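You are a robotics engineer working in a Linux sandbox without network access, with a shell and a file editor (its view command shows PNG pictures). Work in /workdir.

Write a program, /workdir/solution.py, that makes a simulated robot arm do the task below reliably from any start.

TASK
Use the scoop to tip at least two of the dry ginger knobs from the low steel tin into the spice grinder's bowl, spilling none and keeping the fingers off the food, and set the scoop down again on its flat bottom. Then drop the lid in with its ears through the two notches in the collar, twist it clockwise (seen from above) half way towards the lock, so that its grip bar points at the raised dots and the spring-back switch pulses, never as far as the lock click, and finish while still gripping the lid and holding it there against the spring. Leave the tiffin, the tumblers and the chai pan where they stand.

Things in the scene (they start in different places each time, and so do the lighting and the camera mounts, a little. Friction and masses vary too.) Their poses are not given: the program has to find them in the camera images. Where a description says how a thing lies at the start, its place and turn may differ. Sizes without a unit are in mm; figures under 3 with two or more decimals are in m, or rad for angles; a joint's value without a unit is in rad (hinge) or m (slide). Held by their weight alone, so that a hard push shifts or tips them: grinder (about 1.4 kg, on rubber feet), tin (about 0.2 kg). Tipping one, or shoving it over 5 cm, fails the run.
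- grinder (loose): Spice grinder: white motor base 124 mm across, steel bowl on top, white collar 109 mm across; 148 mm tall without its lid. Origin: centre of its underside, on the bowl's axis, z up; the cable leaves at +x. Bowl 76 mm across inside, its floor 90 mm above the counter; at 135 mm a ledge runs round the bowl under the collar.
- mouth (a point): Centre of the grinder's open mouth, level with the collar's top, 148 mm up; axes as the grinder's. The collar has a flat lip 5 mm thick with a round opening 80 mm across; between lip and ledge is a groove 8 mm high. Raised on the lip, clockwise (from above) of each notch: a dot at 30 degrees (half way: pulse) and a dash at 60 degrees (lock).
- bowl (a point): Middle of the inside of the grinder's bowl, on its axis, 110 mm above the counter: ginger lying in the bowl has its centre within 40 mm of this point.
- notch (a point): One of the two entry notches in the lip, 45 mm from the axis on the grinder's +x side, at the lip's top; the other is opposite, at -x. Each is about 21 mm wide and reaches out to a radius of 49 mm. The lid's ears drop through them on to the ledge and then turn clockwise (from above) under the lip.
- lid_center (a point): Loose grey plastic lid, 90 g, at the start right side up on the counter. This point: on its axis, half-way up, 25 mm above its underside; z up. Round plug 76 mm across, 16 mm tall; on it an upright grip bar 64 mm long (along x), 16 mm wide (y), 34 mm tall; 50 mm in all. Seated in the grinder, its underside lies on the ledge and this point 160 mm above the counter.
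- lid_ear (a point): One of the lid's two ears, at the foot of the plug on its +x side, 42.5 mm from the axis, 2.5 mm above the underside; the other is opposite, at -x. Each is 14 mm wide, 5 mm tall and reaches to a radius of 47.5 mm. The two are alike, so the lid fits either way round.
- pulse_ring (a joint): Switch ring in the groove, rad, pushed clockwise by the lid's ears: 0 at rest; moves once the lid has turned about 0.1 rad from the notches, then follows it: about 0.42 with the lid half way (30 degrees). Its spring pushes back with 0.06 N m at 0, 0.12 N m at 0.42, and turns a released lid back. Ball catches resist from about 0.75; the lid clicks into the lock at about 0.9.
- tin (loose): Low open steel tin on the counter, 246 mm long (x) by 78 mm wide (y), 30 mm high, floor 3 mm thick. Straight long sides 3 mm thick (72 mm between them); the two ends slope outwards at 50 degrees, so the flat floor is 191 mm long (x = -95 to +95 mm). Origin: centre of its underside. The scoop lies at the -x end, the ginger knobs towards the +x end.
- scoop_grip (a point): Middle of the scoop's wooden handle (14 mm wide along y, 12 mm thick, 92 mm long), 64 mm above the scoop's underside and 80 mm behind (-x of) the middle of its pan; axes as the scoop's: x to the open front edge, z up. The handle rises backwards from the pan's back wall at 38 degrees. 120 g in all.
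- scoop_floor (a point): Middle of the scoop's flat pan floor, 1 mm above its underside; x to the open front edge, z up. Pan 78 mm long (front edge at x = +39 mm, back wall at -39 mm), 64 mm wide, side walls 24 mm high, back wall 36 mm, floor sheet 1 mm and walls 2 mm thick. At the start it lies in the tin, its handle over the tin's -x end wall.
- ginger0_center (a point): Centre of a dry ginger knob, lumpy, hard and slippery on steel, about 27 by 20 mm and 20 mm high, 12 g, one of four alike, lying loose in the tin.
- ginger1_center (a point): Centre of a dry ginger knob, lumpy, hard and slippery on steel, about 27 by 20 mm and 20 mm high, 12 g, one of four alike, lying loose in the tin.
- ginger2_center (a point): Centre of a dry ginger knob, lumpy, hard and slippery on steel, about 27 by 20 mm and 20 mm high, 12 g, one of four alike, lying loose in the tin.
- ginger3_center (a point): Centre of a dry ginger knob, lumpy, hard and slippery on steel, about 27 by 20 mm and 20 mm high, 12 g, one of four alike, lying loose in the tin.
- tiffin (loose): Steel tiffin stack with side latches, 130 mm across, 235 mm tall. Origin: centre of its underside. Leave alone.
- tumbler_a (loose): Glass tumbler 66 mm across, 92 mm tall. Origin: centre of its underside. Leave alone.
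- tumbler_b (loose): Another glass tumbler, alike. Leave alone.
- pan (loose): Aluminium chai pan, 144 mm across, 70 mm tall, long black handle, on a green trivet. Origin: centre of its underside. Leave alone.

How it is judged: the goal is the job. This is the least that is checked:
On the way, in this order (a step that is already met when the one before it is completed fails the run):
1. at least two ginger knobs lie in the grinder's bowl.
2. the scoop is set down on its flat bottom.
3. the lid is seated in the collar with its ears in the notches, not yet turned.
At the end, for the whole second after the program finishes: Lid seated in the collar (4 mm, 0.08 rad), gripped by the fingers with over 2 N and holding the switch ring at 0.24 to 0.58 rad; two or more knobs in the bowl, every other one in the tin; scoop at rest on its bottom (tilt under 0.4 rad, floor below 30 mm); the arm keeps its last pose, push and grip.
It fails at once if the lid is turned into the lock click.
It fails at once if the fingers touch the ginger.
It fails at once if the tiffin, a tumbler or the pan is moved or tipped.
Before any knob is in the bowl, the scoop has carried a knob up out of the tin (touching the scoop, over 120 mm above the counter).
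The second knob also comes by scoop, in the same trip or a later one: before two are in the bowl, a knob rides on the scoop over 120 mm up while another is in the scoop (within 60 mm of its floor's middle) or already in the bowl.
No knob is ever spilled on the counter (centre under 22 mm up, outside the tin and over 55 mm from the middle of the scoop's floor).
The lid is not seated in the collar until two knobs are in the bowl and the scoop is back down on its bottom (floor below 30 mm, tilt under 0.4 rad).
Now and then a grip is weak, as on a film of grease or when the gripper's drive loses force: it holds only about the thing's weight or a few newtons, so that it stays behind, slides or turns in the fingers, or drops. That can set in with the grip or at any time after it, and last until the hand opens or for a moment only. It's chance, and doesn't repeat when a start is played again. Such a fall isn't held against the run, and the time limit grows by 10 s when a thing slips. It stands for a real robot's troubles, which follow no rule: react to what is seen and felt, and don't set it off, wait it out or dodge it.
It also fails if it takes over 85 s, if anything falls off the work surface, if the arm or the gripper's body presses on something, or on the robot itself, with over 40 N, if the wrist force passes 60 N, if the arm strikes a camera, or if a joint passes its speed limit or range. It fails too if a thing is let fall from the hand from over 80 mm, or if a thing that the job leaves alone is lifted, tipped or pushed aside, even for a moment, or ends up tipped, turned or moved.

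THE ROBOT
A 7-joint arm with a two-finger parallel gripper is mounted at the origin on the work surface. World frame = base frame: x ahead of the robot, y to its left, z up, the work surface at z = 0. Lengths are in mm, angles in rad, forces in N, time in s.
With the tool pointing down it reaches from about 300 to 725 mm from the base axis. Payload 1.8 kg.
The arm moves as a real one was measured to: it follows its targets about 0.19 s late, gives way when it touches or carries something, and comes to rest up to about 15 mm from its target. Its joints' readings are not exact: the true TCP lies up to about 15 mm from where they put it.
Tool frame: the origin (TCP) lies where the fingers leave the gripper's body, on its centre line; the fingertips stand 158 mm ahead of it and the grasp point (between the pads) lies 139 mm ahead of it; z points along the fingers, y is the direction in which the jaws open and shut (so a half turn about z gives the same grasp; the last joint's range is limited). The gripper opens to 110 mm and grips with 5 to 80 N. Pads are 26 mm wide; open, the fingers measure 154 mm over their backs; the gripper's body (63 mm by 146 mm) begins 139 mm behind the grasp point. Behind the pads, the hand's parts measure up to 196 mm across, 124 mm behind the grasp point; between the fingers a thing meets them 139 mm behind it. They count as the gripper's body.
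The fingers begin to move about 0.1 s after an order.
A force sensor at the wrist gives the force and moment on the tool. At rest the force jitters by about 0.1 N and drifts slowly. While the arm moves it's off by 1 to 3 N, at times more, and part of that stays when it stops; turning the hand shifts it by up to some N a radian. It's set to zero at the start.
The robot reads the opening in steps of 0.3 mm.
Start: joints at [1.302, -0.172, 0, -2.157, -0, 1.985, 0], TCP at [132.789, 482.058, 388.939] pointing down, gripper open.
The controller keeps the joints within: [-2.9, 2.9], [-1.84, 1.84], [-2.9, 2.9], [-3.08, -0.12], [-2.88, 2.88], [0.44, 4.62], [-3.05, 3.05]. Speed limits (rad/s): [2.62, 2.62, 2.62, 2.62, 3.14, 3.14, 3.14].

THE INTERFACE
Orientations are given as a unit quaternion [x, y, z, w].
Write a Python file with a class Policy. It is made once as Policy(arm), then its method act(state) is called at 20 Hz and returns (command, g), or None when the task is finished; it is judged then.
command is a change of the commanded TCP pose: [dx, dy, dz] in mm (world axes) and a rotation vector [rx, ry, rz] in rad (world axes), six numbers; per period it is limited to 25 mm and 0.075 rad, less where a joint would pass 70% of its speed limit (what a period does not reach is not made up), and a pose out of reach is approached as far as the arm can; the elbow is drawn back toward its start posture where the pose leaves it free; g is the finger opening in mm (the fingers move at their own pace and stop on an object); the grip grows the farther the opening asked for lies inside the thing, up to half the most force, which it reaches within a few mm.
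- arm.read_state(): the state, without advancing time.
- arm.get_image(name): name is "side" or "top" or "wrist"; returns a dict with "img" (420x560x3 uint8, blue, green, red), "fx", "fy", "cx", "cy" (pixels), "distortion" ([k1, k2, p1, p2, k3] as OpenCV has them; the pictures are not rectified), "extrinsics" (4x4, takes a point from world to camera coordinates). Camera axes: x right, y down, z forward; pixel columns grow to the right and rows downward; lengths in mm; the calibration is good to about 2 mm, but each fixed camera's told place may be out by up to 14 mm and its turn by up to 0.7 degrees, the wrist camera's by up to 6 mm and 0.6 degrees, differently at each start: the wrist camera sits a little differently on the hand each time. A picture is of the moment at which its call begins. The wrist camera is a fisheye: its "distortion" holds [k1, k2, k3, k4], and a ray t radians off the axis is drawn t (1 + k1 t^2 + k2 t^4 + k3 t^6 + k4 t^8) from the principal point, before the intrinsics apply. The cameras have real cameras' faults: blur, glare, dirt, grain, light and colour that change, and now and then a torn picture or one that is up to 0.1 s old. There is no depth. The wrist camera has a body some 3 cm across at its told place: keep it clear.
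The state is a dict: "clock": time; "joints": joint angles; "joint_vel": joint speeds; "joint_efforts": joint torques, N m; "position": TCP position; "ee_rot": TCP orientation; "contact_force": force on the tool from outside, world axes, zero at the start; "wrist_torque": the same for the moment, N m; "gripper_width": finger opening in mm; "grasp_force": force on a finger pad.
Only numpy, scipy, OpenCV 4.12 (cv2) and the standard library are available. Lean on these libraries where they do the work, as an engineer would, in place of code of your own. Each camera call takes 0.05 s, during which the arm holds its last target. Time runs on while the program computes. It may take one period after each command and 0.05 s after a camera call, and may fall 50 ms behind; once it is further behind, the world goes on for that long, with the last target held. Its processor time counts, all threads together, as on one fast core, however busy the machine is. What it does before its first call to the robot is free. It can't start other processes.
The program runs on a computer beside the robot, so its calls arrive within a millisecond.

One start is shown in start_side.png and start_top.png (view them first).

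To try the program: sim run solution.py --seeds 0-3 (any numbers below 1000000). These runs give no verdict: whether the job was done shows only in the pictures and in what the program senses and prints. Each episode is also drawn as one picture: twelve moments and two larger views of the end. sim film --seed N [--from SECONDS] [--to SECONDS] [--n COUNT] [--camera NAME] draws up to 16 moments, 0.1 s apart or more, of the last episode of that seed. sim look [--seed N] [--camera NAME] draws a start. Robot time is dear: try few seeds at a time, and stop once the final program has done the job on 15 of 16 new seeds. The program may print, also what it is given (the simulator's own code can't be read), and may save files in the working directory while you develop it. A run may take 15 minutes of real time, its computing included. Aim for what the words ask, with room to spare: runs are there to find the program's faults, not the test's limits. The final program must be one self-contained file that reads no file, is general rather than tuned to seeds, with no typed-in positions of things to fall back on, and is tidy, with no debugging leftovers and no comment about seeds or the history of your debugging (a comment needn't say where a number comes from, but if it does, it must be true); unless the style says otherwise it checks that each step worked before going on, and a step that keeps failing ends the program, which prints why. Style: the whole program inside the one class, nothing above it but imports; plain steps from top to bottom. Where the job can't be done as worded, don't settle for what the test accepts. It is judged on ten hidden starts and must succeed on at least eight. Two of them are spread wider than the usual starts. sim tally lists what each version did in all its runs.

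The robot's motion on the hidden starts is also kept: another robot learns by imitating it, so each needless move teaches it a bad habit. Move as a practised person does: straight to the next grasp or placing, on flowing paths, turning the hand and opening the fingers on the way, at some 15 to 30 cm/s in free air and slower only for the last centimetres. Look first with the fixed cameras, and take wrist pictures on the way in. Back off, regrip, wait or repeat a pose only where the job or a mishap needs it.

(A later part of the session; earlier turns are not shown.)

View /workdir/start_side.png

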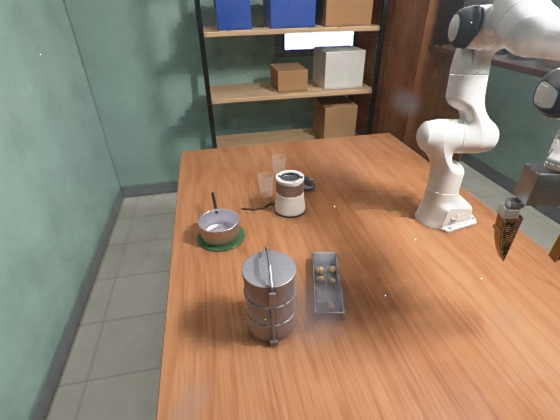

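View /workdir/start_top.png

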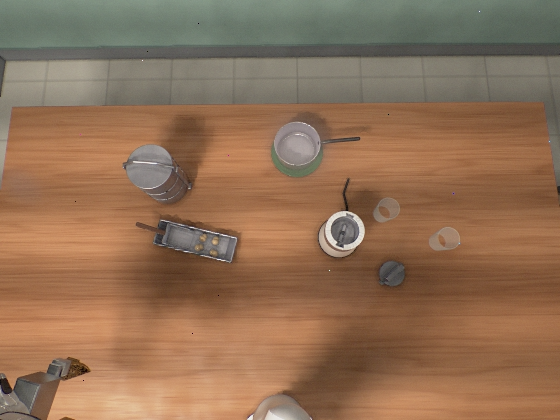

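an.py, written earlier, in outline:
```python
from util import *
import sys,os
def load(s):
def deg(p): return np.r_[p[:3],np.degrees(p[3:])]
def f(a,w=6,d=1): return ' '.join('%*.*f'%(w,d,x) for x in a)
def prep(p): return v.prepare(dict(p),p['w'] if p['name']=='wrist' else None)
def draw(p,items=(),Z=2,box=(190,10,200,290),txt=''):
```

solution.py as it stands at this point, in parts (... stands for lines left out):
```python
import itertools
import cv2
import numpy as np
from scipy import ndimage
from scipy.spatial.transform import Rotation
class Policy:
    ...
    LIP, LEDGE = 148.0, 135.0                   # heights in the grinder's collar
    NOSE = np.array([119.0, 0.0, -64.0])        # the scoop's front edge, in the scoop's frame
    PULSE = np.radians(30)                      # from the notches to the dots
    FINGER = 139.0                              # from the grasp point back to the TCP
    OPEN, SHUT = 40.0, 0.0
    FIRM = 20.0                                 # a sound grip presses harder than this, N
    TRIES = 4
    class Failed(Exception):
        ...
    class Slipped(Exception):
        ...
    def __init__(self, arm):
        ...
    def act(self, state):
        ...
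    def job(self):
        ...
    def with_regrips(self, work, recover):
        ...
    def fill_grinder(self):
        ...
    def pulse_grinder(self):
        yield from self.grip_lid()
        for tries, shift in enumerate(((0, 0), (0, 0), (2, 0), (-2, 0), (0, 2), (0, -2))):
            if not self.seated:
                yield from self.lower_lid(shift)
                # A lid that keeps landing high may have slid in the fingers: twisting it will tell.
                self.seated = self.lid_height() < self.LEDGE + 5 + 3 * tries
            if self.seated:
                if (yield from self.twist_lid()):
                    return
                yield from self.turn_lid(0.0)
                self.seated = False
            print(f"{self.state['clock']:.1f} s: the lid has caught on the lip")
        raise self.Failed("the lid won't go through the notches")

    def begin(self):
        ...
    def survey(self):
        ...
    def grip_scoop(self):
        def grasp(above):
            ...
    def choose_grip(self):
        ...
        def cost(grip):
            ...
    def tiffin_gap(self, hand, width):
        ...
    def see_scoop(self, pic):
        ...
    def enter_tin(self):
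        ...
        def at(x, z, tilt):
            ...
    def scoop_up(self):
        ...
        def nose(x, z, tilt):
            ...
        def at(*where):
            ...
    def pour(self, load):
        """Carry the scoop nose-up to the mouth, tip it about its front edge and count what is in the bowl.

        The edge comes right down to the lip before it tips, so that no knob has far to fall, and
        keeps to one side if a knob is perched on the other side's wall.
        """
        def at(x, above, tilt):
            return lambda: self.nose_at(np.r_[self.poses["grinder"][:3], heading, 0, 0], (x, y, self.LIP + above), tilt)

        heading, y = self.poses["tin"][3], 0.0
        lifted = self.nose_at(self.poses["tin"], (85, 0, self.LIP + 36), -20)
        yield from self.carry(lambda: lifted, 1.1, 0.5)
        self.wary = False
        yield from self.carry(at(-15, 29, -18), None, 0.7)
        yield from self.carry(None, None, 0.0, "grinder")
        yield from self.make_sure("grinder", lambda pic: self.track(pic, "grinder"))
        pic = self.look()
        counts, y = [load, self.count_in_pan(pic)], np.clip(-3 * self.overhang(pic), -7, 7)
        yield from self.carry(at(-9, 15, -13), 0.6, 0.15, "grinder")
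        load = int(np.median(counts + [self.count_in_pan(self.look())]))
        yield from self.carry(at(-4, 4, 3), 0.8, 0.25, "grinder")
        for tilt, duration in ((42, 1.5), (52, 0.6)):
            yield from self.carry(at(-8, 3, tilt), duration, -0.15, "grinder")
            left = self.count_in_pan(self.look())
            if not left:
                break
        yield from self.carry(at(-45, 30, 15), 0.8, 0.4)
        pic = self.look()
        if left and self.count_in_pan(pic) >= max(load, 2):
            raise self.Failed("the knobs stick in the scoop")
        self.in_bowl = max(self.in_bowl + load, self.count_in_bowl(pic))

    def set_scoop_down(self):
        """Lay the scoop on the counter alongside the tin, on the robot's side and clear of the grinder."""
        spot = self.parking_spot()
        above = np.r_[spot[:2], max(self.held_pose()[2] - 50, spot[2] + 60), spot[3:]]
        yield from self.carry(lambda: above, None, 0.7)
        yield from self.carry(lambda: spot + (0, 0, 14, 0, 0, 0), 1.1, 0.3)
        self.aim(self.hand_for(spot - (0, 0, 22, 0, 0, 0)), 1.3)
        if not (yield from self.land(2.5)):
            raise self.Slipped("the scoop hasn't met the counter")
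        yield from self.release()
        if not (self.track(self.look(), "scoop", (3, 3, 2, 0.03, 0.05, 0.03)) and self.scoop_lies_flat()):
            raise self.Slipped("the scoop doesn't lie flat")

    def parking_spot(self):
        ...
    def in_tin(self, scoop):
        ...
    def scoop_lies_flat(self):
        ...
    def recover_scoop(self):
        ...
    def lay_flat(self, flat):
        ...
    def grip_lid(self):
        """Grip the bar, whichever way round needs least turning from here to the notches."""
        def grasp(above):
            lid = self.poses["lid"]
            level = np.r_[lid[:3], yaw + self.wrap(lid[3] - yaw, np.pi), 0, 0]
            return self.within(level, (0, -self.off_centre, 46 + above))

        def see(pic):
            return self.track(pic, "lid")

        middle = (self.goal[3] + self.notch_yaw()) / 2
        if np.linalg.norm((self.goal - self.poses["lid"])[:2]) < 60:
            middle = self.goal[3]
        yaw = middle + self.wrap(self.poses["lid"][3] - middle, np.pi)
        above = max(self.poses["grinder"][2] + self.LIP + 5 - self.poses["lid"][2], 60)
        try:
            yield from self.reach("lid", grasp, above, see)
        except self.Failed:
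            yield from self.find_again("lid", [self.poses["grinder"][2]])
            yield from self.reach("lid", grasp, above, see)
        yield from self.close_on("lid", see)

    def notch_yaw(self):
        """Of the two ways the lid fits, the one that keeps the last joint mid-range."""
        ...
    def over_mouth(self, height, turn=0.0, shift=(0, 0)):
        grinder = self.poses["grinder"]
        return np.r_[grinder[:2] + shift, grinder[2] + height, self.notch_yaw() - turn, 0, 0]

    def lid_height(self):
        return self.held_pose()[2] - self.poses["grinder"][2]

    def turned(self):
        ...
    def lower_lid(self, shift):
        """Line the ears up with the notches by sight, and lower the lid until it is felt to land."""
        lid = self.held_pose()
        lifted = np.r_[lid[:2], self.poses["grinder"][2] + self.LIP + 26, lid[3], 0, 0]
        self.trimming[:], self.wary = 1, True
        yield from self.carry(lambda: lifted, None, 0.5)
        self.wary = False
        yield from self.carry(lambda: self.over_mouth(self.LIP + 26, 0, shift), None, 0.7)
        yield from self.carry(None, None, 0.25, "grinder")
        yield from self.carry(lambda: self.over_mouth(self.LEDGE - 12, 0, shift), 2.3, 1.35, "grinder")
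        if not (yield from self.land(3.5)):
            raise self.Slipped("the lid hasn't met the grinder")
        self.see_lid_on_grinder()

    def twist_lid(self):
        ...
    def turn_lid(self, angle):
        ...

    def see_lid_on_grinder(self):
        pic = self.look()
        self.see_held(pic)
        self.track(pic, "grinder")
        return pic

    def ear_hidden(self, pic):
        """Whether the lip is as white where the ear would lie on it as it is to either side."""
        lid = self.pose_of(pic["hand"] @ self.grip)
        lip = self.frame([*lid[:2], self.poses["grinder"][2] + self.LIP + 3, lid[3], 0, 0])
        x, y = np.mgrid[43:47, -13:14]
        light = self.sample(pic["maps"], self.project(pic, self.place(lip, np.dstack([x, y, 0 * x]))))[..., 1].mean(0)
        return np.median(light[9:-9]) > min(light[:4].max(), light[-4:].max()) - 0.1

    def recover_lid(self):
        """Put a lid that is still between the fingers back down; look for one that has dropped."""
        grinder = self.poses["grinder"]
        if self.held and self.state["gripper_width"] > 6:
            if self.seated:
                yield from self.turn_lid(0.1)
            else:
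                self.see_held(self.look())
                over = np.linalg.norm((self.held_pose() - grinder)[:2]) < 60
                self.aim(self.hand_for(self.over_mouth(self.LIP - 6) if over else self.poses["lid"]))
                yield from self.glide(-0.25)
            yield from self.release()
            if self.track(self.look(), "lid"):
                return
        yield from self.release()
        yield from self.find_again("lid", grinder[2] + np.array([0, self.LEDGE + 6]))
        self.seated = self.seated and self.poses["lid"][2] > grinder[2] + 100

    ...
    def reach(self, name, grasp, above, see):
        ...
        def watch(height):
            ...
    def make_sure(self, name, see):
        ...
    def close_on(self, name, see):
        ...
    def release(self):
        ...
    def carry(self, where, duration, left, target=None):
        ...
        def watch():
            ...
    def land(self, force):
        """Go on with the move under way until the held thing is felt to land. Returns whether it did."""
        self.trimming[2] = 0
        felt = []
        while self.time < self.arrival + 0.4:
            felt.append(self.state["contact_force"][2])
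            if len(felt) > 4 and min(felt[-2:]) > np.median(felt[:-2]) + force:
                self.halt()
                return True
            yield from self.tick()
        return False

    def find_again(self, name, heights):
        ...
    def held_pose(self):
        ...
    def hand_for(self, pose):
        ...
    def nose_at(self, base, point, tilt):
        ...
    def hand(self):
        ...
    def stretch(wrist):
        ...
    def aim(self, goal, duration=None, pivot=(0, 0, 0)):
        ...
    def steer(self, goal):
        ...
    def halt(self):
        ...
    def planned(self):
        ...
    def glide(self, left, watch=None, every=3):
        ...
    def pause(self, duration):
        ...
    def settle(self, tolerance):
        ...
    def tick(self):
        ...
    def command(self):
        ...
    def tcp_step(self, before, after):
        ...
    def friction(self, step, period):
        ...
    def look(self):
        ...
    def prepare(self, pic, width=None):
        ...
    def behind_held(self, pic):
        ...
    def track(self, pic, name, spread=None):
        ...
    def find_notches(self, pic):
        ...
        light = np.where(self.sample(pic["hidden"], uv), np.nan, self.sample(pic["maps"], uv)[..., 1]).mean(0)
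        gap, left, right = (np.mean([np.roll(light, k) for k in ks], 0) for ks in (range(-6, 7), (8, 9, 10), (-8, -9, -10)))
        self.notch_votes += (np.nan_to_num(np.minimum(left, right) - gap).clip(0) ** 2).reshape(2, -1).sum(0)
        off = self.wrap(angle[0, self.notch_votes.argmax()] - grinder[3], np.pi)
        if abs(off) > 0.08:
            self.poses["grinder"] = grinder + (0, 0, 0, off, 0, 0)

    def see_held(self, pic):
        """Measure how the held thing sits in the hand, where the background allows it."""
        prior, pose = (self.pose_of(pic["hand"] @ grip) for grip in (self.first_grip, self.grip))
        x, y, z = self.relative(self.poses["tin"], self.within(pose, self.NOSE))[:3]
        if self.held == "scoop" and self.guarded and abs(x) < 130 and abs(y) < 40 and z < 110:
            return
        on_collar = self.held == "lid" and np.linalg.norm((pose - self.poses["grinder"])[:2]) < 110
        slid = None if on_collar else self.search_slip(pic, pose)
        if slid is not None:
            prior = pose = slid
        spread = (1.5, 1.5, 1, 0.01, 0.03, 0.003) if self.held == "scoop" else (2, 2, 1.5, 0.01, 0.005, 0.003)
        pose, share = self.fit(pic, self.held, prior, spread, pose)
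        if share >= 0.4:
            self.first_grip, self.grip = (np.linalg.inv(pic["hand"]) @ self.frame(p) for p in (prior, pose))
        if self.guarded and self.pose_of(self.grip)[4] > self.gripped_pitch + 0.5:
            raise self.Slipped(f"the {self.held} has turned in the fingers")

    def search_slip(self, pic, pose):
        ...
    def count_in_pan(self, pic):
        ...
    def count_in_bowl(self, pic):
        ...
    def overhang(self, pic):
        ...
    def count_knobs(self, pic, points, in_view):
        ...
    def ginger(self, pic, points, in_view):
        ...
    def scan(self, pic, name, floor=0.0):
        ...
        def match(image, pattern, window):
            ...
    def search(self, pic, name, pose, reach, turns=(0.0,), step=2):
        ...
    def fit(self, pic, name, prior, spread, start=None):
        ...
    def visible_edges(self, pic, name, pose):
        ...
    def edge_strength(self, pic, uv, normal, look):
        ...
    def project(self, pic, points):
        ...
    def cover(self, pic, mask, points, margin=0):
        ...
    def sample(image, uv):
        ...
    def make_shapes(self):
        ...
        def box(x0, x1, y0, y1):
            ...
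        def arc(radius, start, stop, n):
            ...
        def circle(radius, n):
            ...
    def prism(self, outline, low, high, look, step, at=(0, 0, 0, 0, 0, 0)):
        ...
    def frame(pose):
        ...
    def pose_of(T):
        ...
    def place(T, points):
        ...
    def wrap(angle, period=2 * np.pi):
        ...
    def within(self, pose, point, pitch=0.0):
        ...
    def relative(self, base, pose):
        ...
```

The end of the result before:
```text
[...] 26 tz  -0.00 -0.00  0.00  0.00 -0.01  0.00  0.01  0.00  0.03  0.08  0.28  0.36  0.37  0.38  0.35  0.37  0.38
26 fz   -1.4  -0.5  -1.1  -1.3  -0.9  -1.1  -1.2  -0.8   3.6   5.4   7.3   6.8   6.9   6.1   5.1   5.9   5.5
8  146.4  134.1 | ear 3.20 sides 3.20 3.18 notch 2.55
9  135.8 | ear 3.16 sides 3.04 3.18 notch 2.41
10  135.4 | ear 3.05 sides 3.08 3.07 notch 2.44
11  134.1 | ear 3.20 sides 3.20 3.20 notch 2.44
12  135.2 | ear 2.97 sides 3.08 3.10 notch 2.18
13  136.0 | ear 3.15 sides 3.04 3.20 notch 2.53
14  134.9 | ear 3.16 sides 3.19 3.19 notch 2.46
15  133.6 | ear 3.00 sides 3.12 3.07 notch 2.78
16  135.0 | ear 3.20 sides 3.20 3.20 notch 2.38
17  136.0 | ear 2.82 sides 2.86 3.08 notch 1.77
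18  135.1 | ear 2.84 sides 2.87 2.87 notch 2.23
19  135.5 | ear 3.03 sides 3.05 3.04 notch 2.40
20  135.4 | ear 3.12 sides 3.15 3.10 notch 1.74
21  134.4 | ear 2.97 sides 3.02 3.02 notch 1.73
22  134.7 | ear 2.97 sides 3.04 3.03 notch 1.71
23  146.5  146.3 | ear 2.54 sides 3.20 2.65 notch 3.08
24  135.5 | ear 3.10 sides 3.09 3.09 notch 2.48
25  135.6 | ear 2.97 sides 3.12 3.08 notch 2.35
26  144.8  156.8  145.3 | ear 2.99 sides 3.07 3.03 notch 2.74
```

```bash
cd /workdir && cat > e15.py <<'E'
exec(open('ed.py').read())
between('        for tries, shift in enumerate','            if self.seated:\n                if (yield','''        for tries, shift in enumerate(((0, 0), (0, 0), (0, 0), (1.5, 0), (-1.5, 0), (0, 1.5), (0, -1.5))):
            if not self.seated:
                yield from self.lower_lid(shift)
                # A lid that keeps landing high may have slid in the fingers: twisting it will tell.
                self.seated = self.lid_height() < self.LEDGE + (6 if tries < 2 else 8 + 2 * tries)
''')
rep('''                self.seated = False
            print''','''                self.seated, self.notch_votes = False, 0 * self.notch_votes
            print''')
rep('''        yield from self.close_on("lid", see)
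''','''        yield from self.close_on("lid", see)
        if self.poses["lid"][2] < self.poses["grinder"][2] + 60:
            self.counter = self.poses["lid"][2]
''')
rep('''        return self.held_pose()[2] - self.poses["grinder"][2]
''','''        """Measured from where the lid was picked up, which is more exact than by sight."""
        return self.held_pose()[2] - self.counter
''')
rep('''        if not (yield from self.land(3.5)):''','''        if not (yield from self.land(lambda: 3.5 if self.lid_height() < self.LEDGE + 6 else 7)):''')
rep('''        """Line the ears up with the notches by sight, and lower the lid until it is felt to land."""''','''        """Line the ears up with the notches by sight, and lower the lid until it is felt to land.

        A lid that only grazes the lip slides in under a somewhat firmer push.
        """''')
rep('self.land(2.5)','self.land(lambda: 2.5)')
rep('np.median(felt[:-2]) + force:','np.median(felt[:-2]) + force():')
rep('''        """Go on with the move under way until the held thing is felt to land. Returns whether it did."""''','''        """Go on with the move under way until the held thing meets force() newtons. Returns whether it did."""''')
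between('    def ear_hidden','    def recover_lid','''    def ear_hidden(self, pic):
        """Whether the lip is white where the ear would lie on it, with the dark notch left behind."""
        lip = self.frame(np.r_[self.over_mouth(self.LIP)[:3], self.pose_of(pic["hand"] @ self.grip)[3], 0, 0])
        light = self.along_lip(pic, lip, np.arange(-18, 40, 2))
        ear, sides, notch = np.median(light[7:12]), min(light[:4].max(), light[15:18].max()), light[20:].min()
        return ear > max(sides - 0.18, notch + 0.1)

''')
between('''        grinder = self.poses["grinder"]
        radius, angle''','    def see_held','''        grinder, degrees = self.poses["grinder"], np.arange(0, 360, 2)
        light = self.along_lip(pic, self.frame(np.r_[self.over_mouth(self.LIP)[:3], 0, 0, 0]), degrees)
        gap, left, right = (np.mean([np.roll(light, k) for k in ks], 0)
                            for ks in (range(-6, 7), (8, 9, 10), (-8, -9, -10)))
        self.notch_votes += (np.nan_to_num(np.minimum(left, right) - gap).clip(0) ** 2).reshape(2, -1).sum(0)
        off = self.wrap(np.radians(degrees[self.notch_votes.argmax()]) - grinder[3], np.pi)
        if abs(off) > 0.08 and self.notch_votes.max() > 0.01:
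            self.poses["grinder"] = grinder + (0, 0, 0, off, 0, 0)

    def along_lip(self, pic, mouth, degrees):
        """The lip's brightness at angles round the mouth's frame; NaN where it is hidden."""
        radius, angle = np.meshgrid((43, 45, 47), np.radians(degrees), indexing="ij")
        uv = self.project(pic, self.place(mouth, np.dstack([radius * np.cos(angle), radius * np.sin(angle), 0 * angle])))
        return np.where(self.sample(pic["hidden"], uv), np.nan, self.sample(pic["maps"], uv)[..., 1]).mean(0)

''')
save()
E
python3 e15.py; cat > t29.py <<'E'
from an import *
for s in (8,9,10,11,12,13,14,15,16,17,18,19,20,21,22,23,24,25,26):
    L,P,F=load(s);v.poses=P[-1]['poses'];v.grip=P[-1]['grip'];print(s,v.ear_hidden(prep(P[-1])),end=' | ')
E
python3 t29.py; echo; sed -n 1,215p solution.py
```

```text
8 True | 9 True | 10 True | 11 True | 12 True | 13 True | 14 True | 15 True | 16 True | 17 True | 18 True | 19 True | 20 True | 21 True | 22 True | 23 True | 24 True | 25 True | 26 True | 
import itertools

import cv2
import numpy as np
from scipy import ndimage
from scipy.spatial.transform import Rotation


class Policy:
    """Scoop ginger into the spice grinder, fit its lid and hold it at the pulse position.

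    The job is a generator of arm orders; act() hands out one per period.
    Lengths are in mm. A pose is [x, y, z, yaw, pitch, roll], and positive pitch dips the +x end.
    The hand's frame lies at the grasp point, with x towards the wrist camera and z up the fingers.
    The scoop's frame lies in the middle of its handle; the other things' frames under their centres.
    Things are found roughly with the fixed cameras. The wrist camera then measures the thing in
    the hand and its destination together, so that the errors of arm and camera mount cancel.
    """

    LIP, LEDGE = 148.0, 135.0                   # heights in the grinder's collar
    NOSE = np.array([119.0, 0.0, -64.0])        # the scoop's front edge, in the scoop's frame
    PULSE = np.radians(30)                      # from the notches to the dots
    FINGER = 139.0                              # from the grasp point back to the TCP
    OPEN, SHUT = 40.0, 0.0
    FIRM = 20.0                                 # a sound grip presses harder than this, N
    TRIES = 4

    class Failed(Exception):
        """The job can't go on."""

    class Slipped(Exception):
        """The thing in the hand has to be gripped anew."""

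    def __init__(self, arm):
        cv2.setNumThreads(1)
        self.arm = arm
        self.shapes = self.make_shapes()
        self.steps = self.job()

    def act(self, state):
        self.state = state
        try:
            return next(self.steps, None)
        except self.Failed as reason:
            print("Stopped:", reason)
            return None

    # ------------------------------------------------------------------- the job

    def job(self):
        self.begin()
        self.survey()
        yield from self.with_regrips(self.fill_grinder, self.recover_scoop)
        yield from self.with_regrips(self.pulse_grinder, self.recover_lid)
        print(f"Done: {self.in_bowl} knobs in the bowl, lid held at {np.degrees(self.turned()):.0f} degrees.")

    def with_regrips(self, work, recover):
        for tries_left in reversed(range(self.TRIES + 1)):
            try:
                yield from work()
                return
            except self.Slipped as reason:
                if not tries_left:
                    raise self.Failed(f"{reason}, after {self.TRIES} regrips")
                print(f"{self.state['clock']:.1f} s: {reason}")
                self.guarded = self.wary = False
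                self.halt()
                yield from recover()

    def fill_grinder(self):
        if self.in_bowl >= 2 and self.scoop_lies_flat():
            return
        yield from self.grip_scoop()
        strokes = 0
        while self.in_bowl < 2:
            strokes += 1
            if strokes > self.TRIES:
                raise self.Failed("can't get two knobs into the bowl")
            if strokes > 1 or not self.in_tin(self.held_pose()):
                yield from self.enter_tin()
            load = yield from self.scoop_up()
            if load:
                yield from self.pour(load)
        yield from self.set_scoop_down()

    def pulse_grinder(self):
        yield from self.grip_lid()
        for tries, shift in enumerate(((0, 0), (0, 0), (0, 0), (1.5, 0), (-1.5, 0), (0, 1.5), (0, -1.5))):
            if not self.seated:
                yield from self.lower_lid(shift)
                # A lid that keeps landing high may have slid in the fingers: twisting it will tell.
                self.seated = self.lid_height() < self.LEDGE + (6 if tries < 2 else 8 + 2 * tries)
            if self.seated:
                if (yield from self.twist_lid()):
                    return
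                yield from self.turn_lid(0.0)
                self.seated, self.notch_votes = False, 0 * self.notch_votes
            print(f"{self.state['clock']:.1f} s: the lid has caught on the lip")
        raise self.Failed("the lid won't go through the notches")

    def begin(self):
        self.target = self.hand()
        self.goal = self.pose_of(self.target)
        self.moves, self.time, self.arrival = [], 0.0, 0.0
        self.history = [(self.state["clock"], self.goal)]
        self.error, self.trim, self.trimming, self.drag = np.zeros(6), np.zeros(6), np.ones(6), np.zeros(7)
        self.opening = self.state["gripper_width"]
        self.held, self.guarded, self.wary, self.off_centre = None, False, False, 0.0
        self.poses, self.seen, self.in_bowl, self.seated = {}, set(), 0, False
        self.notch_votes = np.zeros(90)
        self.mount = np.array(self.arm.get_image("wrist")["extrinsics"]) @ self.hand()

    def survey(self):
        """Find the things from above, or from the side where glare hides them."""
        top, side = (self.prepare(self.arm.get_image(name)) for name in ("top", "side"))
        for name, sure, least in (("tin", 0.65, 0.55), ("grinder", 0.55, 0.45), ("lid", 0.75, 0), ("tiffin", 0.5, 0)):
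            score, pose = self.scan(top, name)
            pic = top
            if score < sure:
                other = self.scan(side, name)
                if other[0] > score:
                    (score, pose), pic = other, side
            if score < least:
                raise self.Failed(f"can't find the {name}")
            if name == "tin":
                tin = self.fit(pic, name, pose, (5, 5, 0, 0.05, 0, 0))[0]
                ends = [tin + (0, 0, 0, turn, 0, 0) for turn in (0, np.pi)]
                scoops = [self.search(pic, "handle", self.within(end, (-131, 0, 67)), 10) for end in ends]
                k = int(scoops[1][0] > scoops[0][0])
                self.poses["tin"], self.poses["scoop"] = ends[k], scoops[k][1]
            elif name == "grinder":
                self.poses[name] = self.fit(pic, name, self.search(pic, name, pose, 6)[1], (3, 3, 0, 0, 0, 0))[0]
                self.find_notches(pic)
            elif name == "tiffin":
                self.poses[name] = self.search(pic, name, pose, 30)[1]
            else:
                self.poses[name] = self.search(pic, name, pose, 4, np.radians(np.arange(-90, 90, 10)))[1]

    # ----------------------------------------------------------------- the scoop

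    def grip_scoop(self):
        def grasp(above):
            return self.within(self.poses["scoop"], grip[:3] + (0, -self.off_centre, above), grip[4])

        grip = self.choose_grip()
        yield from self.reach("scoop", grasp, 85, self.see_scoop)
        yield from self.close_on("scoop", self.see_scoop)
        self.off_centre = self.grip[1, 3]

    def choose_grip(self):
        """The hand's pose on the handle. The wrist camera sees best past the pan with the hand leaning
        back; it leans forward, or grips higher or lower, as far as the tiffin and the arm's reach demand."""
        def cost(grip):
            hands = [start @ self.frame(grip) for start in stroke]
            gap = min(self.tiffin_gap(hand, 14 if k else self.OPEN) for k, hand in enumerate(hands))
            overreach = max(self.stretch(self.place(hands[0], (0, 0, 330)) + (0, 0, 85)) - 675, 0)
            return overreach - min(gap, 25) + 8 * grip[4] + 0.2 * abs(grip[0])

        steps = ((20, 2, 0), (60, 2, 0), (96, 2, 0), (76, 29, -16), (74, 44, -24), (80, 110, -22))
        stroke = [self.frame(self.poses["scoop"])]
        stroke += [self.frame(self.nose_at(self.poses["tin"], (x, 0, z), tilt)) for x, z, tilt in steps]
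        return min((np.array([-0.79 * up, 0, 0.62 * up, 0, lean, 0])
                    for up in (-10, 0, 20) for lean in np.radians(np.arange(-15, 31, 5))), key=cost)

    def tiffin_gap(self, hand, width):
        """Room between the hand's outline and the tiffin, with its straps and peaked carrying handle."""
        outline = ((13, width / 2 + 10, -19), (14, width / 2 + 28, 25), (16, width / 2 + 45, 66),
                   (20, width / 2 + 45, 124), (32, 73, 139), (32, 73, 170), (32, 73, 205))
        sides = np.array([(i, j, 1) for i in (-1, 0, 1) for j in (-1, 1)])
        x, y, z = (self.place(hand, sides[:, None] * outline) - self.poses["tiffin"][:3]).T
        r = np.hypot(x, y)
        return np.maximum(r - 74, z - np.interp(r, (0, 74), (235, 203))).min()

    def see_scoop(self, pic):
        """In the tin, steel against steel misleads: there only the handle is measured, and the walls do the rest."""
        before, first = self.poses["tin"], "tin" not in self.seen
        if not first and not self.in_tin(self.poses["scoop"]):
            return self.track(pic, "scoop", (5, 5, 2, 0.05, 0.03, 0.01))
        if not self.track(pic, "tin"):
            return False
        tin, gripped = self.poses["tin"], self.opening == self.SHUT
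        if first:
            for name in ("scoop", "grinder", "lid", "tiffin"):
                self.poses[name] = self.poses[name] + np.r_[(tin - before)[:3], 0, 0, 0]
        x, _, _, yaw, _, _ = self.relative(tin, self.poses["scoop"])
        resting = self.frame(tin) @ self.frame([-131 if first else x, 0, 67, yaw if gripped else 0, 0, 0])
        start = self.search(pic, "handle", self.pose_of(resting), (12 if first else 6, 4))[1]
        pose, share = self.fit(pic, "handle", start, (5, 3, 0, 0 if gripped else 0.01, 0, 0))
        astray = self.relative(tin, self.within(pose, (80, 0, 0)))[1]
        self.poses["scoop"] = self.within(pose, (0, np.clip(astray, -4, 4) - astray, 0))
        self.seen.add("scoop")
        return share >= 0.3

    def enter_tin(self):
        """Come in nose first at the near end, so that every knob lies ahead of the pan."""
        def at(x, z, tilt):
            return lambda: self.nose_at(self.poses["tin"], (x, 0, z), tilt)

        scoop = self.held_pose()
        clear = self.poses["tin"][2] + 64 + 60
        if scoop[2] < clear:
            yield from self.carry(lambda: np.r_[scoop[:2], clear, scoop[3:]], 0.8, 0.3)
        yield from self.carry(at(-60, 70, 20), None, 0.3)
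        yield from self.carry(at(-68, 40, 33), 0.8, 0.0, "tin")
        yield from self.carry(at(-68, 4, 33), 0.8, 0.1, "tin")
        yield from self.carry(at(-6, 3, 1.5), 1.2, 0.2, "tin")

    def scoop_up(self):
        """Sweep the knobs against the far slope and tilt them back into the pan. Returns their number.

        The edge backs off the slope while still low: a knob that isn't safely on the pan then
        drops back into the tin, instead of riding up over the rim.
        """
        def nose(x, z, tilt):
            # A tin that keeps drifting sideways is being pushed by the scoop, and isn't chased.
```

```bash
cd /workdir && python3 -c "
from an import *
for s in (23,15,26):
    L,P,F=load(s);v.poses=P[-1]['poses'];v.grip=P[-1]['grip'];pic=prep(P[-1])
    lip = v.frame(np.r_[v.over_mouth(v.LIP)[:3], v.pose_of(pic['hand'] @ v.grip)[3], 0, 0])
    print(s,f(v.along_lip(pic, lip, np.arange(-18, 40, 2)),4,2))
"
```

```text
23 3.20 3.19 3.20 3.20 3.20 3.20 3.20 3.19 2.70 2.49 2.51 2.54 2.77 2.72 2.52 2.56 2.65 2.49 2.20 2.23 2.31 2.35 3.08 3.20 3.20 3.20 3.20 3.20 3.20
15 3.12 3.11 3.09 3.09 3.09 3.07 3.06 3.03 3.00 3.00 3.00 3.00 3.02 3.04 3.06 3.06 3.07 2.97 2.68 2.78 2.79 2.79 2.78 2.74 2.81 2.79 2.81 2.78 2.75
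26 3.05 3.07 3.06 3.05 3.05 3.04 3.01 2.98 2.95 2.99 3.02 3.02 2.99 2.97 2.98 3.00 3.03 3.03 3.02 2.67 2.62 2.68 2.74 2.78 2.81 2.81 2.82 2.82 2.81
```

```bash
cd /workdir && cat > e16.py <<'E'
exec(open('ed.py').read())
rep('''        ear, sides, notch = np.median(light[7:12]), min(light[:4].max(), light[15:18].max()), light[20:].min()
        return ear > max(sides - 0.18, notch + 0.1)
''','''        ear, notch = np.median(light[7:12]), np.median(light[22:])
        return ear > max(min(light[:4].max(), light[15:18].max()) - 0.18, notch + 0.1)
''')
rep('self.notch_votes = np.zeros(90)','self.notch_votes, self.counter = np.zeros(90), 0.0')
rep('''        for tilt, duration in ((42''','''        self.in_bowl += load
        for tilt, duration in ((42''')
rep('max(self.in_bowl + load, self.count_in_bowl(pic))','max(self.in_bowl, self.count_in_bowl(pic))')
rep('''        self.held, self.guarded, self.wary, self.off_centre = None, False, False, 0.0
''','''        self.held, self.off_centre = None, 0.0
        self.guarded = False    # watch for the thing leaving the fingers
        self.wary = False       # regrip even for a weak grip, as the thing is still close to its rest
''')
save()
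E
python3 e16.py; python3 t29.py; echo; sed -n 215,560p solution.py; awk 'length>120{print FILENAME": "FNR": "length}' solution.py
```

```text
8 True | 9 True | 10 True | 11 True | 12 True | 13 True | 14 True | 15 True | 16 True | 17 True | 18 True | 19 True | 20 True | 21 True | 22 True | 23 False | 24 True | 25 True | 26 True | 
        """
        def nose(x, z, tilt):
            # A tin that keeps drifting sideways is being pushed by the scoop, and isn't chased.
            drift = self.relative(self.poses["tin"], start)[1]
            return self.nose_at(self.poses["tin"], (x, drift - np.clip(drift, -4, 4), z), tilt)

        def at(*where):
            return lambda: nose(*where)

        start, self.wary = self.poses["tin"], True
        for _ in range(3):
            x = self.relative(self.poses["tin"], self.held_pose())[0] + self.NOSE[0]
            self.trimming[[2, 4]] = 0
            if x < 40:
                yield from self.carry(at(x + 25, 2, 1.5), 0.7, 0.5, "tin")
                yield from self.carry(at(96, 2, 1.5), 1.4, 0.0, "tin")
            else:
                yield from self.carry(at(x - 5, 2, 1.5), 0.6, 0.1, "tin")
                yield from self.carry(at(96, 2, 1.5), 0.7, 0.0, "tin")
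            self.trimming[:] = 1
            yield from self.carry(at(104, 12, -6.5), 0.6, 0.0, "tin")
            yield from self.carry(at(74, 14, -8), 0.7, -0.15, "tin")
            load = self.count_in_pan(self.look())
            if load + self.in_bowl >= 2:
                break
        yield from self.carry(at(74, 44, -24), 0.8, 0.15, "tin")
        return load

    def pour(self, load):
        """Carry the scoop nose-up to the mouth, tip it about its front edge and count what is in the bowl.

        The edge comes right down to the lip before it tips, so that no knob has far to fall, and
        keeps to one side if a knob is perched on the other side's wall.
        """
        def at(x, above, tilt):
            return lambda: self.nose_at(np.r_[self.poses["grinder"][:3], heading, 0, 0], (x, y, self.LIP + above), tilt)

        heading, y = self.poses["tin"][3], 0.0
        lifted = self.nose_at(self.poses["tin"], (85, 0, self.LIP + 36), -20)
        yield from self.carry(lambda: lifted, 1.1, 0.5)
        self.wary = False
        yield from self.carry(at(-15, 29, -18), None, 0.7)
        yield from self.carry(None, None, 0.0, "grinder")
        yield from self.make_sure("grinder", lambda pic: self.track(pic, "grinder"))
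        pic = self.look()
        counts, y = [load, self.count_in_pan(pic)], np.clip(-3 * self.overhang(pic), -7, 7)
        yield from self.carry(at(-9, 15, -13), 0.6, 0.15, "grinder")
        load = int(np.median(counts + [self.count_in_pan(self.look())]))
        yield from self.carry(at(-4, 4, 3), 0.8, 0.25, "grinder")
        self.in_bowl += load
        for tilt, duration in ((42, 1.5), (52, 0.6)):
            yield from self.carry(at(-8, 3, tilt), duration, -0.15, "grinder")
            left = self.count_in_pan(self.look())
            if not left:
                break
        yield from self.carry(at(-45, 30, 15), 0.8, 0.4)
        pic = self.look()
        if left and self.count_in_pan(pic) >= max(load, 2):
            raise self.Failed("the knobs stick in the scoop")
        self.in_bowl = max(self.in_bowl, self.count_in_bowl(pic))

    def set_scoop_down(self):
        """Lay the scoop on the counter alongside the tin, on the robot's side and clear of the grinder."""
        spot = self.parking_spot()
        above = np.r_[spot[:2], max(self.held_pose()[2] - 50, spot[2] + 60), spot[3:]]
        yield from self.carry(lambda: above, None, 0.7)
        yield from self.carry(lambda: spot + (0, 0, 14, 0, 0, 0), 1.1, 0.3)
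        self.aim(self.hand_for(spot - (0, 0, 22, 0, 0, 0)), 1.3)
        if not (yield from self.land(lambda: 2.5)):
            raise self.Slipped("the scoop hasn't met the counter")
        yield from self.release()
        if not (self.track(self.look(), "scoop", (3, 3, 2, 0.03, 0.05, 0.03)) and self.scoop_lies_flat()):
            raise self.Slipped("the scoop doesn't lie flat")

    def parking_spot(self):
        tin = self.poses["tin"] * (1, 1, 1, 1, 0, 0)
        side = np.sign(self.relative(tin, np.zeros(6))[1])
        for x in range(50, -130, -20):
            pan = self.within(tin, (x, 115 * side, 0))
            if all(np.linalg.norm((pan - self.poses[name])[:2]) > 165 for name in ("grinder", "lid")):
                break
        return self.within(pan, (-80, 0, 64))

    def in_tin(self, scoop):
        x, y, z, yaw, pitch, _ = self.relative(self.poses["tin"], scoop)
        return -150 < x < 0 and abs(y) < 20 and z < 80 and abs(yaw) < 0.2 and abs(pitch) < 0.2

    def scoop_lies_flat(self):
        scoop = self.poses["scoop"]
        return self.within(scoop, (80, 0, -64))[2] - self.poses["tin"][2] < 15 and np.hypot(*scoop[4:]) < 0.2

    def recover_scoop(self):
        """Lay down a scoop that is still between the fingers; look for one that has dropped."""
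        if self.held and self.state["gripper_width"] > 6:
            self.see_held(self.look())
            tin, scoop = self.poses["tin"], self.held_pose()
            x, y, _ = self.place(np.linalg.inv(self.frame(tin)) @ self.frame(scoop), self.NOSE)
            if -20 < x < 125 and abs(y) < 12:
                flat = self.nose_at(tin, (min(x, 88), 0, 3), 0)
            else:
                flat = self.parking_spot()
                self.aim(self.goal + (0, 0, 30, 0, 0, 0), 0.5)
                yield from self.glide(0.1)
                self.aim(np.r_[flat[:2], self.goal[2], flat[3], self.goal[4:]])
                yield from self.glide(0.2)
                self.see_held(self.look())
            yield from self.lay_flat(flat)
            yield from self.release()
            if self.see_scoop(self.look()):
                return
        yield from self.release()
        yield from self.find_again("scoop", [self.poses["tin"][2] + 65])

    def lay_flat(self, flat):
        """Put the nose down first, then swing the handle down about it, as a loose grip allows."""
        nose = self.within(flat, self.NOSE)
        droop = np.degrees(self.relative(flat, self.held_pose())[4])
        if droop > 8:
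            lean = self.goal[4]
            for tilt in np.linspace(droop, 0, 4):
                self.aim(np.r_[self.nose_at(nose, (0, 0, -1), tilt)[:3], flat[3], lean, 0], None)
                yield from self.glide(0.0 if tilt in (droop, 0) else 0.25)
            self.grip = np.linalg.inv(self.frame(self.goal)) @ self.frame(flat)
        else:
            self.aim(self.hand_for(flat))
        yield from self.glide(-0.25)

    # ------------------------------------------------------------------- the lid

    def grip_lid(self):
        """Grip the bar, whichever way round needs least turning from here to the notches."""
        def grasp(above):
            lid = self.poses["lid"]
            level = np.r_[lid[:3], yaw + self.wrap(lid[3] - yaw, np.pi), 0, 0]
            return self.within(level, (0, -self.off_centre, 46 + above))

        def see(pic):
            return self.track(pic, "lid")

        middle = (self.goal[3] + self.notch_yaw()) / 2
        if np.linalg.norm((self.goal - self.poses["lid"])[:2]) < 60:
            middle = self.goal[3]
        yaw = middle + self.wrap(self.poses["lid"][3] - middle, np.pi)
        above = max(self.poses["grinder"][2] + self.LIP + 5 - self.poses["lid"][2], 60)
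        try:
            yield from self.reach("lid", grasp, above, see)
        except self.Failed:
            yield from self.find_again("lid", [self.poses["grinder"][2]])
            yield from self.reach("lid", grasp, above, see)
        yield from self.close_on("lid", see)
        if self.poses["lid"][2] < self.poses["grinder"][2] + 60:
            self.counter = self.poses["lid"][2]

    def notch_yaw(self):
        """Of the two ways the lid fits, the one that keeps the last joint mid-range."""
        x, y, _, yaw, _, _ = self.poses["grinder"]
        bearing = np.arctan2(y, x)
        return bearing + self.wrap(yaw - bearing, np.pi)

    def over_mouth(self, height, turn=0.0, shift=(0, 0)):
        grinder = self.poses["grinder"]
        return np.r_[grinder[:2] + shift, grinder[2] + height, self.notch_yaw() - turn, 0, 0]

    def lid_height(self):
        """Measured from where the lid was picked up, which is more exact than by sight."""
        return self.held_pose()[2] - self.counter

    def turned(self):
        return self.wrap(self.notch_yaw() - self.held_pose()[3], np.pi)

    def lower_lid(self, shift):
        """Line the ears up with the notches by sight, and lower the lid until it is felt to land.

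        A lid that only grazes the lip slides in under a somewhat firmer push.
        """
        lid = self.held_pose()
        lifted = np.r_[lid[:2], self.poses["grinder"][2] + self.LIP + 26, lid[3], 0, 0]
        self.trimming[:], self.wary = 1, True
        yield from self.carry(lambda: lifted, None, 0.5)
        self.wary = False
        yield from self.carry(lambda: self.over_mouth(self.LIP + 26, 0, shift), None, 0.7)
        yield from self.carry(None, None, 0.25, "grinder")
        yield from self.carry(lambda: self.over_mouth(self.LEDGE - 12, 0, shift), 2.3, 1.35, "grinder")
        if not (yield from self.land(lambda: 3.5 if self.lid_height() < self.LEDGE + 6 else 7)):
            raise self.Slipped("the lid hasn't met the grinder")
        self.see_lid_on_grinder()

    def twist_lid(self):
        """Turn the lid to the dots and check by sight that it is there. Returns whether its ear is under the lip."""
        for _ in range(self.TRIES):
            yield from self.turn_lid(self.PULSE)
            pic = self.see_lid_on_grinder()
            if self.state["grasp_force"] < self.FIRM:
                raise self.Slipped("the grip on the lid is weak")
            if abs(self.turned() - self.PULSE) < np.radians(4):
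                return self.ear_hidden(pic)
        raise self.Failed("the lid won't turn to the dots")

    def turn_lid(self, angle):
        """Turn the lid about its own axis, keeping the push that it landed with."""
        self.trimming[:], self.wary = (0, 0, 0, 1, 0, 0), self.guarded
        lid, rest = self.pose_of(self.frame(self.goal) @ self.grip), angle - self.turned()
        self.aim(self.hand_for(lid - (0, 0, 0, rest, 0, 0)), 0.4 + abs(rest), self.grip[:3, 3])
        yield from self.glide(-0.4)

    def see_lid_on_grinder(self):
        pic = self.look()
        self.see_held(pic)
        self.track(pic, "grinder")
        return pic

    def ear_hidden(self, pic):
        """Whether the lip is white where the ear would lie on it, with the dark notch left behind."""
        lip = self.frame(np.r_[self.over_mouth(self.LIP)[:3], self.pose_of(pic["hand"] @ self.grip)[3], 0, 0])
        light = self.along_lip(pic, lip, np.arange(-18, 40, 2))
        ear, notch = np.median(light[7:12]), np.median(light[22:])
        return ear > max(min(light[:4].max(), light[15:18].max()) - 0.18, notch + 0.1)

    def recover_lid(self):
        """Put a lid that is still between the fingers back down; look for one that has dropped."""
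        grinder = self.poses["grinder"]
        if self.held and self.state["gripper_width"] > 6:
            if self.seated:
                yield from self.turn_lid(0.1)
            else:
                self.see_held(self.look())
                over = np.linalg.norm((self.held_pose() - grinder)[:2]) < 60
                self.aim(self.hand_for(self.over_mouth(self.LIP - 6) if over else self.poses["lid"]))
                yield from self.glide(-0.25)
            yield from self.release()
            if self.track(self.look(), "lid"):
                return
        yield from self.release()
        yield from self.find_again("lid", grinder[2] + np.array([0, self.LEDGE + 6]))
        self.seated = self.seated and self.poses["lid"][2] > grinder[2] + 100

    # ------------------------------------------------------------------ handling

    def reach(self, name, grasp, above, see):
        """Open the fingers and bring them round a thing, steering by wrist pictures on the way in."""
        def watch(height):
            if see(self.look()):
                self.steer(grasp(height))

        self.opening = self.OPEN
        off = self.goal - grasp(0)
        off_line = np.linalg.norm(off[:2]) + 40 * abs(self.wrap(off[3]))
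        if name not in self.seen or off_line > (50 if off[2] > 60 else 14):
            hover = grasp(above)
            if self.goal[2] < hover[2] - 40:
                self.aim(np.r_[self.goal[:2], hover[2], self.goal[3:]], 0.9)
                yield from self.glide(0.5)
            self.aim(hover)
            yield from self.glide(0.9)
            yield from self.glide(0.35, lambda: watch(above))
            yield from self.make_sure(name, see)
        self.aim(grasp(0), 0.6 + np.linalg.norm((self.goal - grasp(0))[:3]) / 160)
        for order in itertools.chain(self.glide(0.3, lambda: watch(0)), self.settle(2.5)):
            yield order
            if np.linalg.norm(self.state["contact_force"]) > 12:
                self.halt()
                self.aim(grasp(above), 0.7)
                yield from self.glide(0.0)
                raise self.Slipped(f"the hand has met something on its way to the {name}")

    def make_sure(self, name, see):
        for _ in range(8):
            if name in self.seen:
                return
            yield from self.pause(0.1)
            see(self.look())
        raise self.Failed(f"the wrist camera can't see the {name}")

    def close_on(self, name, see):
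        self.opening = self.SHUT
        for _ in range(16):
            yield from self.tick()
            if self.state["grasp_force"] > 1.5 * self.FIRM:
                break
        pic = self.look()
        self.poses[name][3] = self.pose_of(pic["hand"])[3]
        see(pic)
        self.held, self.weak_for = name, 0.0
        self.first_grip = self.grip = np.linalg.inv(pic["hand"]) @ self.frame(self.poses[name])
        self.gripped_pitch = self.pose_of(self.grip)[4]
        if not 7 < self.state["gripper_width"] < 22:
            raise self.Slipped(f"the fingers have missed the {name}")
        if self.state["grasp_force"] < self.FIRM:
            raise self.Slipped(f"the grip on the {name} is weak")
        self.guarded = True

    def release(self):
        if self.held:
            self.poses[self.held] = self.held_pose()
        self.held, self.guarded, self.wary, self.opening = None, False, False, self.OPEN
        yield from self.pause(0.3)
        self.trimming[:] = 1

    def carry(self, where, duration, left, target=None):
        """Move the held thing to where() until `left` seconds before it arrives (None: as before).

        On the way, wrist pictures follow how it sits in the hand and where the target thing is.
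        """
        def watch():
            pic = self.look()
            self.see_held(pic)
            if target:
                self.track(pic, target)
            self.steer(self.hand_for(self.where()))

        if where:
            self.where = where
            pivot = self.place(self.grip, self.NOSE if self.held == "scoop" else np.zeros(3))
            self.aim(self.hand_for(where()), duration, pivot)
        yield from self.glide(left, watch, 3 if target else 6)

    def land(self, force):
        """Go on with the move under way until the held thing meets force() newtons. Returns whether it did."""
        self.trimming[2] = 0
        felt = []
        while self.time < self.arrival + 0.4:
            felt.append(self.state["contact_force"][2])
            if len(felt) > 4 and min(felt[-2:]) > np.median(felt[:-2]) + force():
                self.halt()
                return True
            yield from self.tick()
        return False

    def find_again(self, name, heights):
        """Look for a thing that isn't where it was thought to be: from here, then from higher up."""
        last = self.poses[name]
        for view in (None, np.r_[self.goal[:2], self.poses["tin"][2] + 290, self.goal[3], -0.15, 0]):
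            if view is not None:
                self.aim(view)
                yield from self.glide(-0.2)
            pic, trials = self.look(), []
            for z in heights:
                around = np.r_[last[:2], z, last[3], 0, 0]
                if name == "scoop":
                    turns = np.arange(-30, 31, 5) if view is None else np.arange(-180, 180, 6)
                    start = self.search(pic, name, around, 60 if view is None else 150, np.radians(turns), 3)[1]
                else:
                    around = self.search(pic, name, around, 40)[1] if view is None else self.scan(pic, name, z)[1]
                    start = self.search(pic, name, around, 6, np.radians(np.arange(-90, 90, 10)))[1]
                tilt = 0.05 if name == "scoop" or z > heights[0] else 0
                trials.append(self.fit(pic, name, start, (8, 8, 6, 0.1, tilt, tilt)))
solution.py: 768: 121
```

```bash
cd /workdir && cat > e17.py <<'E'
exec(open('ed.py').read())
rep('''        uv = self.project(pic, self.place(mouth, np.dstack([radius * np.cos(angle), radius * np.sin(angle), 0 * angle])))
''','''        ring = np.dstack([radius * np.cos(angle), radius * np.sin(angle), 0 * angle])
        uv = self.project(pic, self.place(mouth, ring))
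''')
save()
import re
for n in re.findall(r'def (\w+)',s):
    if len(re.findall(r'\b'+n+r'\b',s))<2: print('unused',n)
E
python3 e17.py; grep -n -i "dbg\|seed\|debug" solution.py; awk 'length>120{print FNR}' solution.py; sim run solution.py --seeds 23,100-106 2>&1 | tee f1.txt | grep -v drawn; sim tally | tail -1
```

```text
unused __init__
seed 23: ran (27.99 s, 0.49 s of it while the program computed)
  peaks (forces smoothed over 0.04 s; joint_speed as a share of its limit): {'wrist_N': 6.72, 'joint_speed': 0.35}
  printed:
    Done: 2 knobs in the bowl, lid held at 29 degrees.
seed 100: ran (31.02 s, 0.57 s of it while the program computed)
  peaks (forces smoothed over 0.04 s; joint_speed as a share of its limit): {'wrist_N': 6.31, 'joint_speed': 0.42}
  printed:
    Done: 3 knobs in the bowl, lid held at 29 degrees.
seed 101: ran (32.75 s, 0.55 s of it while the program computed)
  peaks (forces smoothed over 0.04 s; joint_speed as a share of its limit): {'wrist_N': 7.3, 'joint_speed': 0.42}
  printed:
    Done: 3 knobs in the bowl, lid held at 28 degrees.
seed 102: ran (27.79 s, 0.54 s of it while the program computed)
  peaks (forces smoothed over 0.04 s; joint_speed as a share of its limit): {'wrist_N': 8.07, 'joint_speed': 0.41}
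  printed:
    Done: 4 knobs in the bowl, lid held at 30 degrees.
seed 103: ran (28.95 s, 0.5 s of it while the program computed)
  peaks (forces smoothed over 0.04 s; joint_speed as a share of its limit): {'wrist_N': 7.9, 'joint_speed': 0.42}
  printed:
    Done: 4 knobs in the bowl, lid held at 29 degrees.
seed 104: ran (35.42 s, 0.62 s of it while the program computed)
  peaks (forces smoothed over 0.04 s; joint_speed as a share of its limit): {'wrist_N': 7.97, 'joint_speed': 0.43}
  printed:
    22.9 s: the lid has left the fingers
    30.2 s: the lid has caught on the lip
    Done: 3 knobs in the bowl, lid held at 31 degrees.
seed 105: ran (44.48 s, 0.47 s of it while the program computed)
  peaks (forces smoothed over 0.04 s; joint_speed as a share of its limit): {'wrist_N': 19.43, 'joint_speed': 0.41}
  printed:
    26.8 s: the lid hasn't met the grinder
    31.5 s: the lid has caught on the lip
    33.4 s: the lid has caught on the lip
    35.8 s: the lid has caught on the lip
    37.6 s: the lid has caught on the lip
    39.3 s: the lid has caught on the lip
    41.4 s: the lid has caught on the lip
    43.1 s: the lid has caught on the lip
    Stopped: the lid won't go through the notches
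seed 106: ran (18.27 s, 5.83 s of it while the program computed)
  peaks (forces smoothed over 0.04 s; joint_speed as a share of its limit): {'wrist_N': 1.51, 'joint_speed': 0.32}
  printed:
    6.1 s: the grip on the scoop has gone weak
    Stopped: can't find the scoop lying upright
8 run
version 20, solution.py as it stands: 8 runs, on seeds 23,100-106; peak wrist force 19 N, highest fall 71 mm, largest shift of a thing to be left alone 0 mm
```

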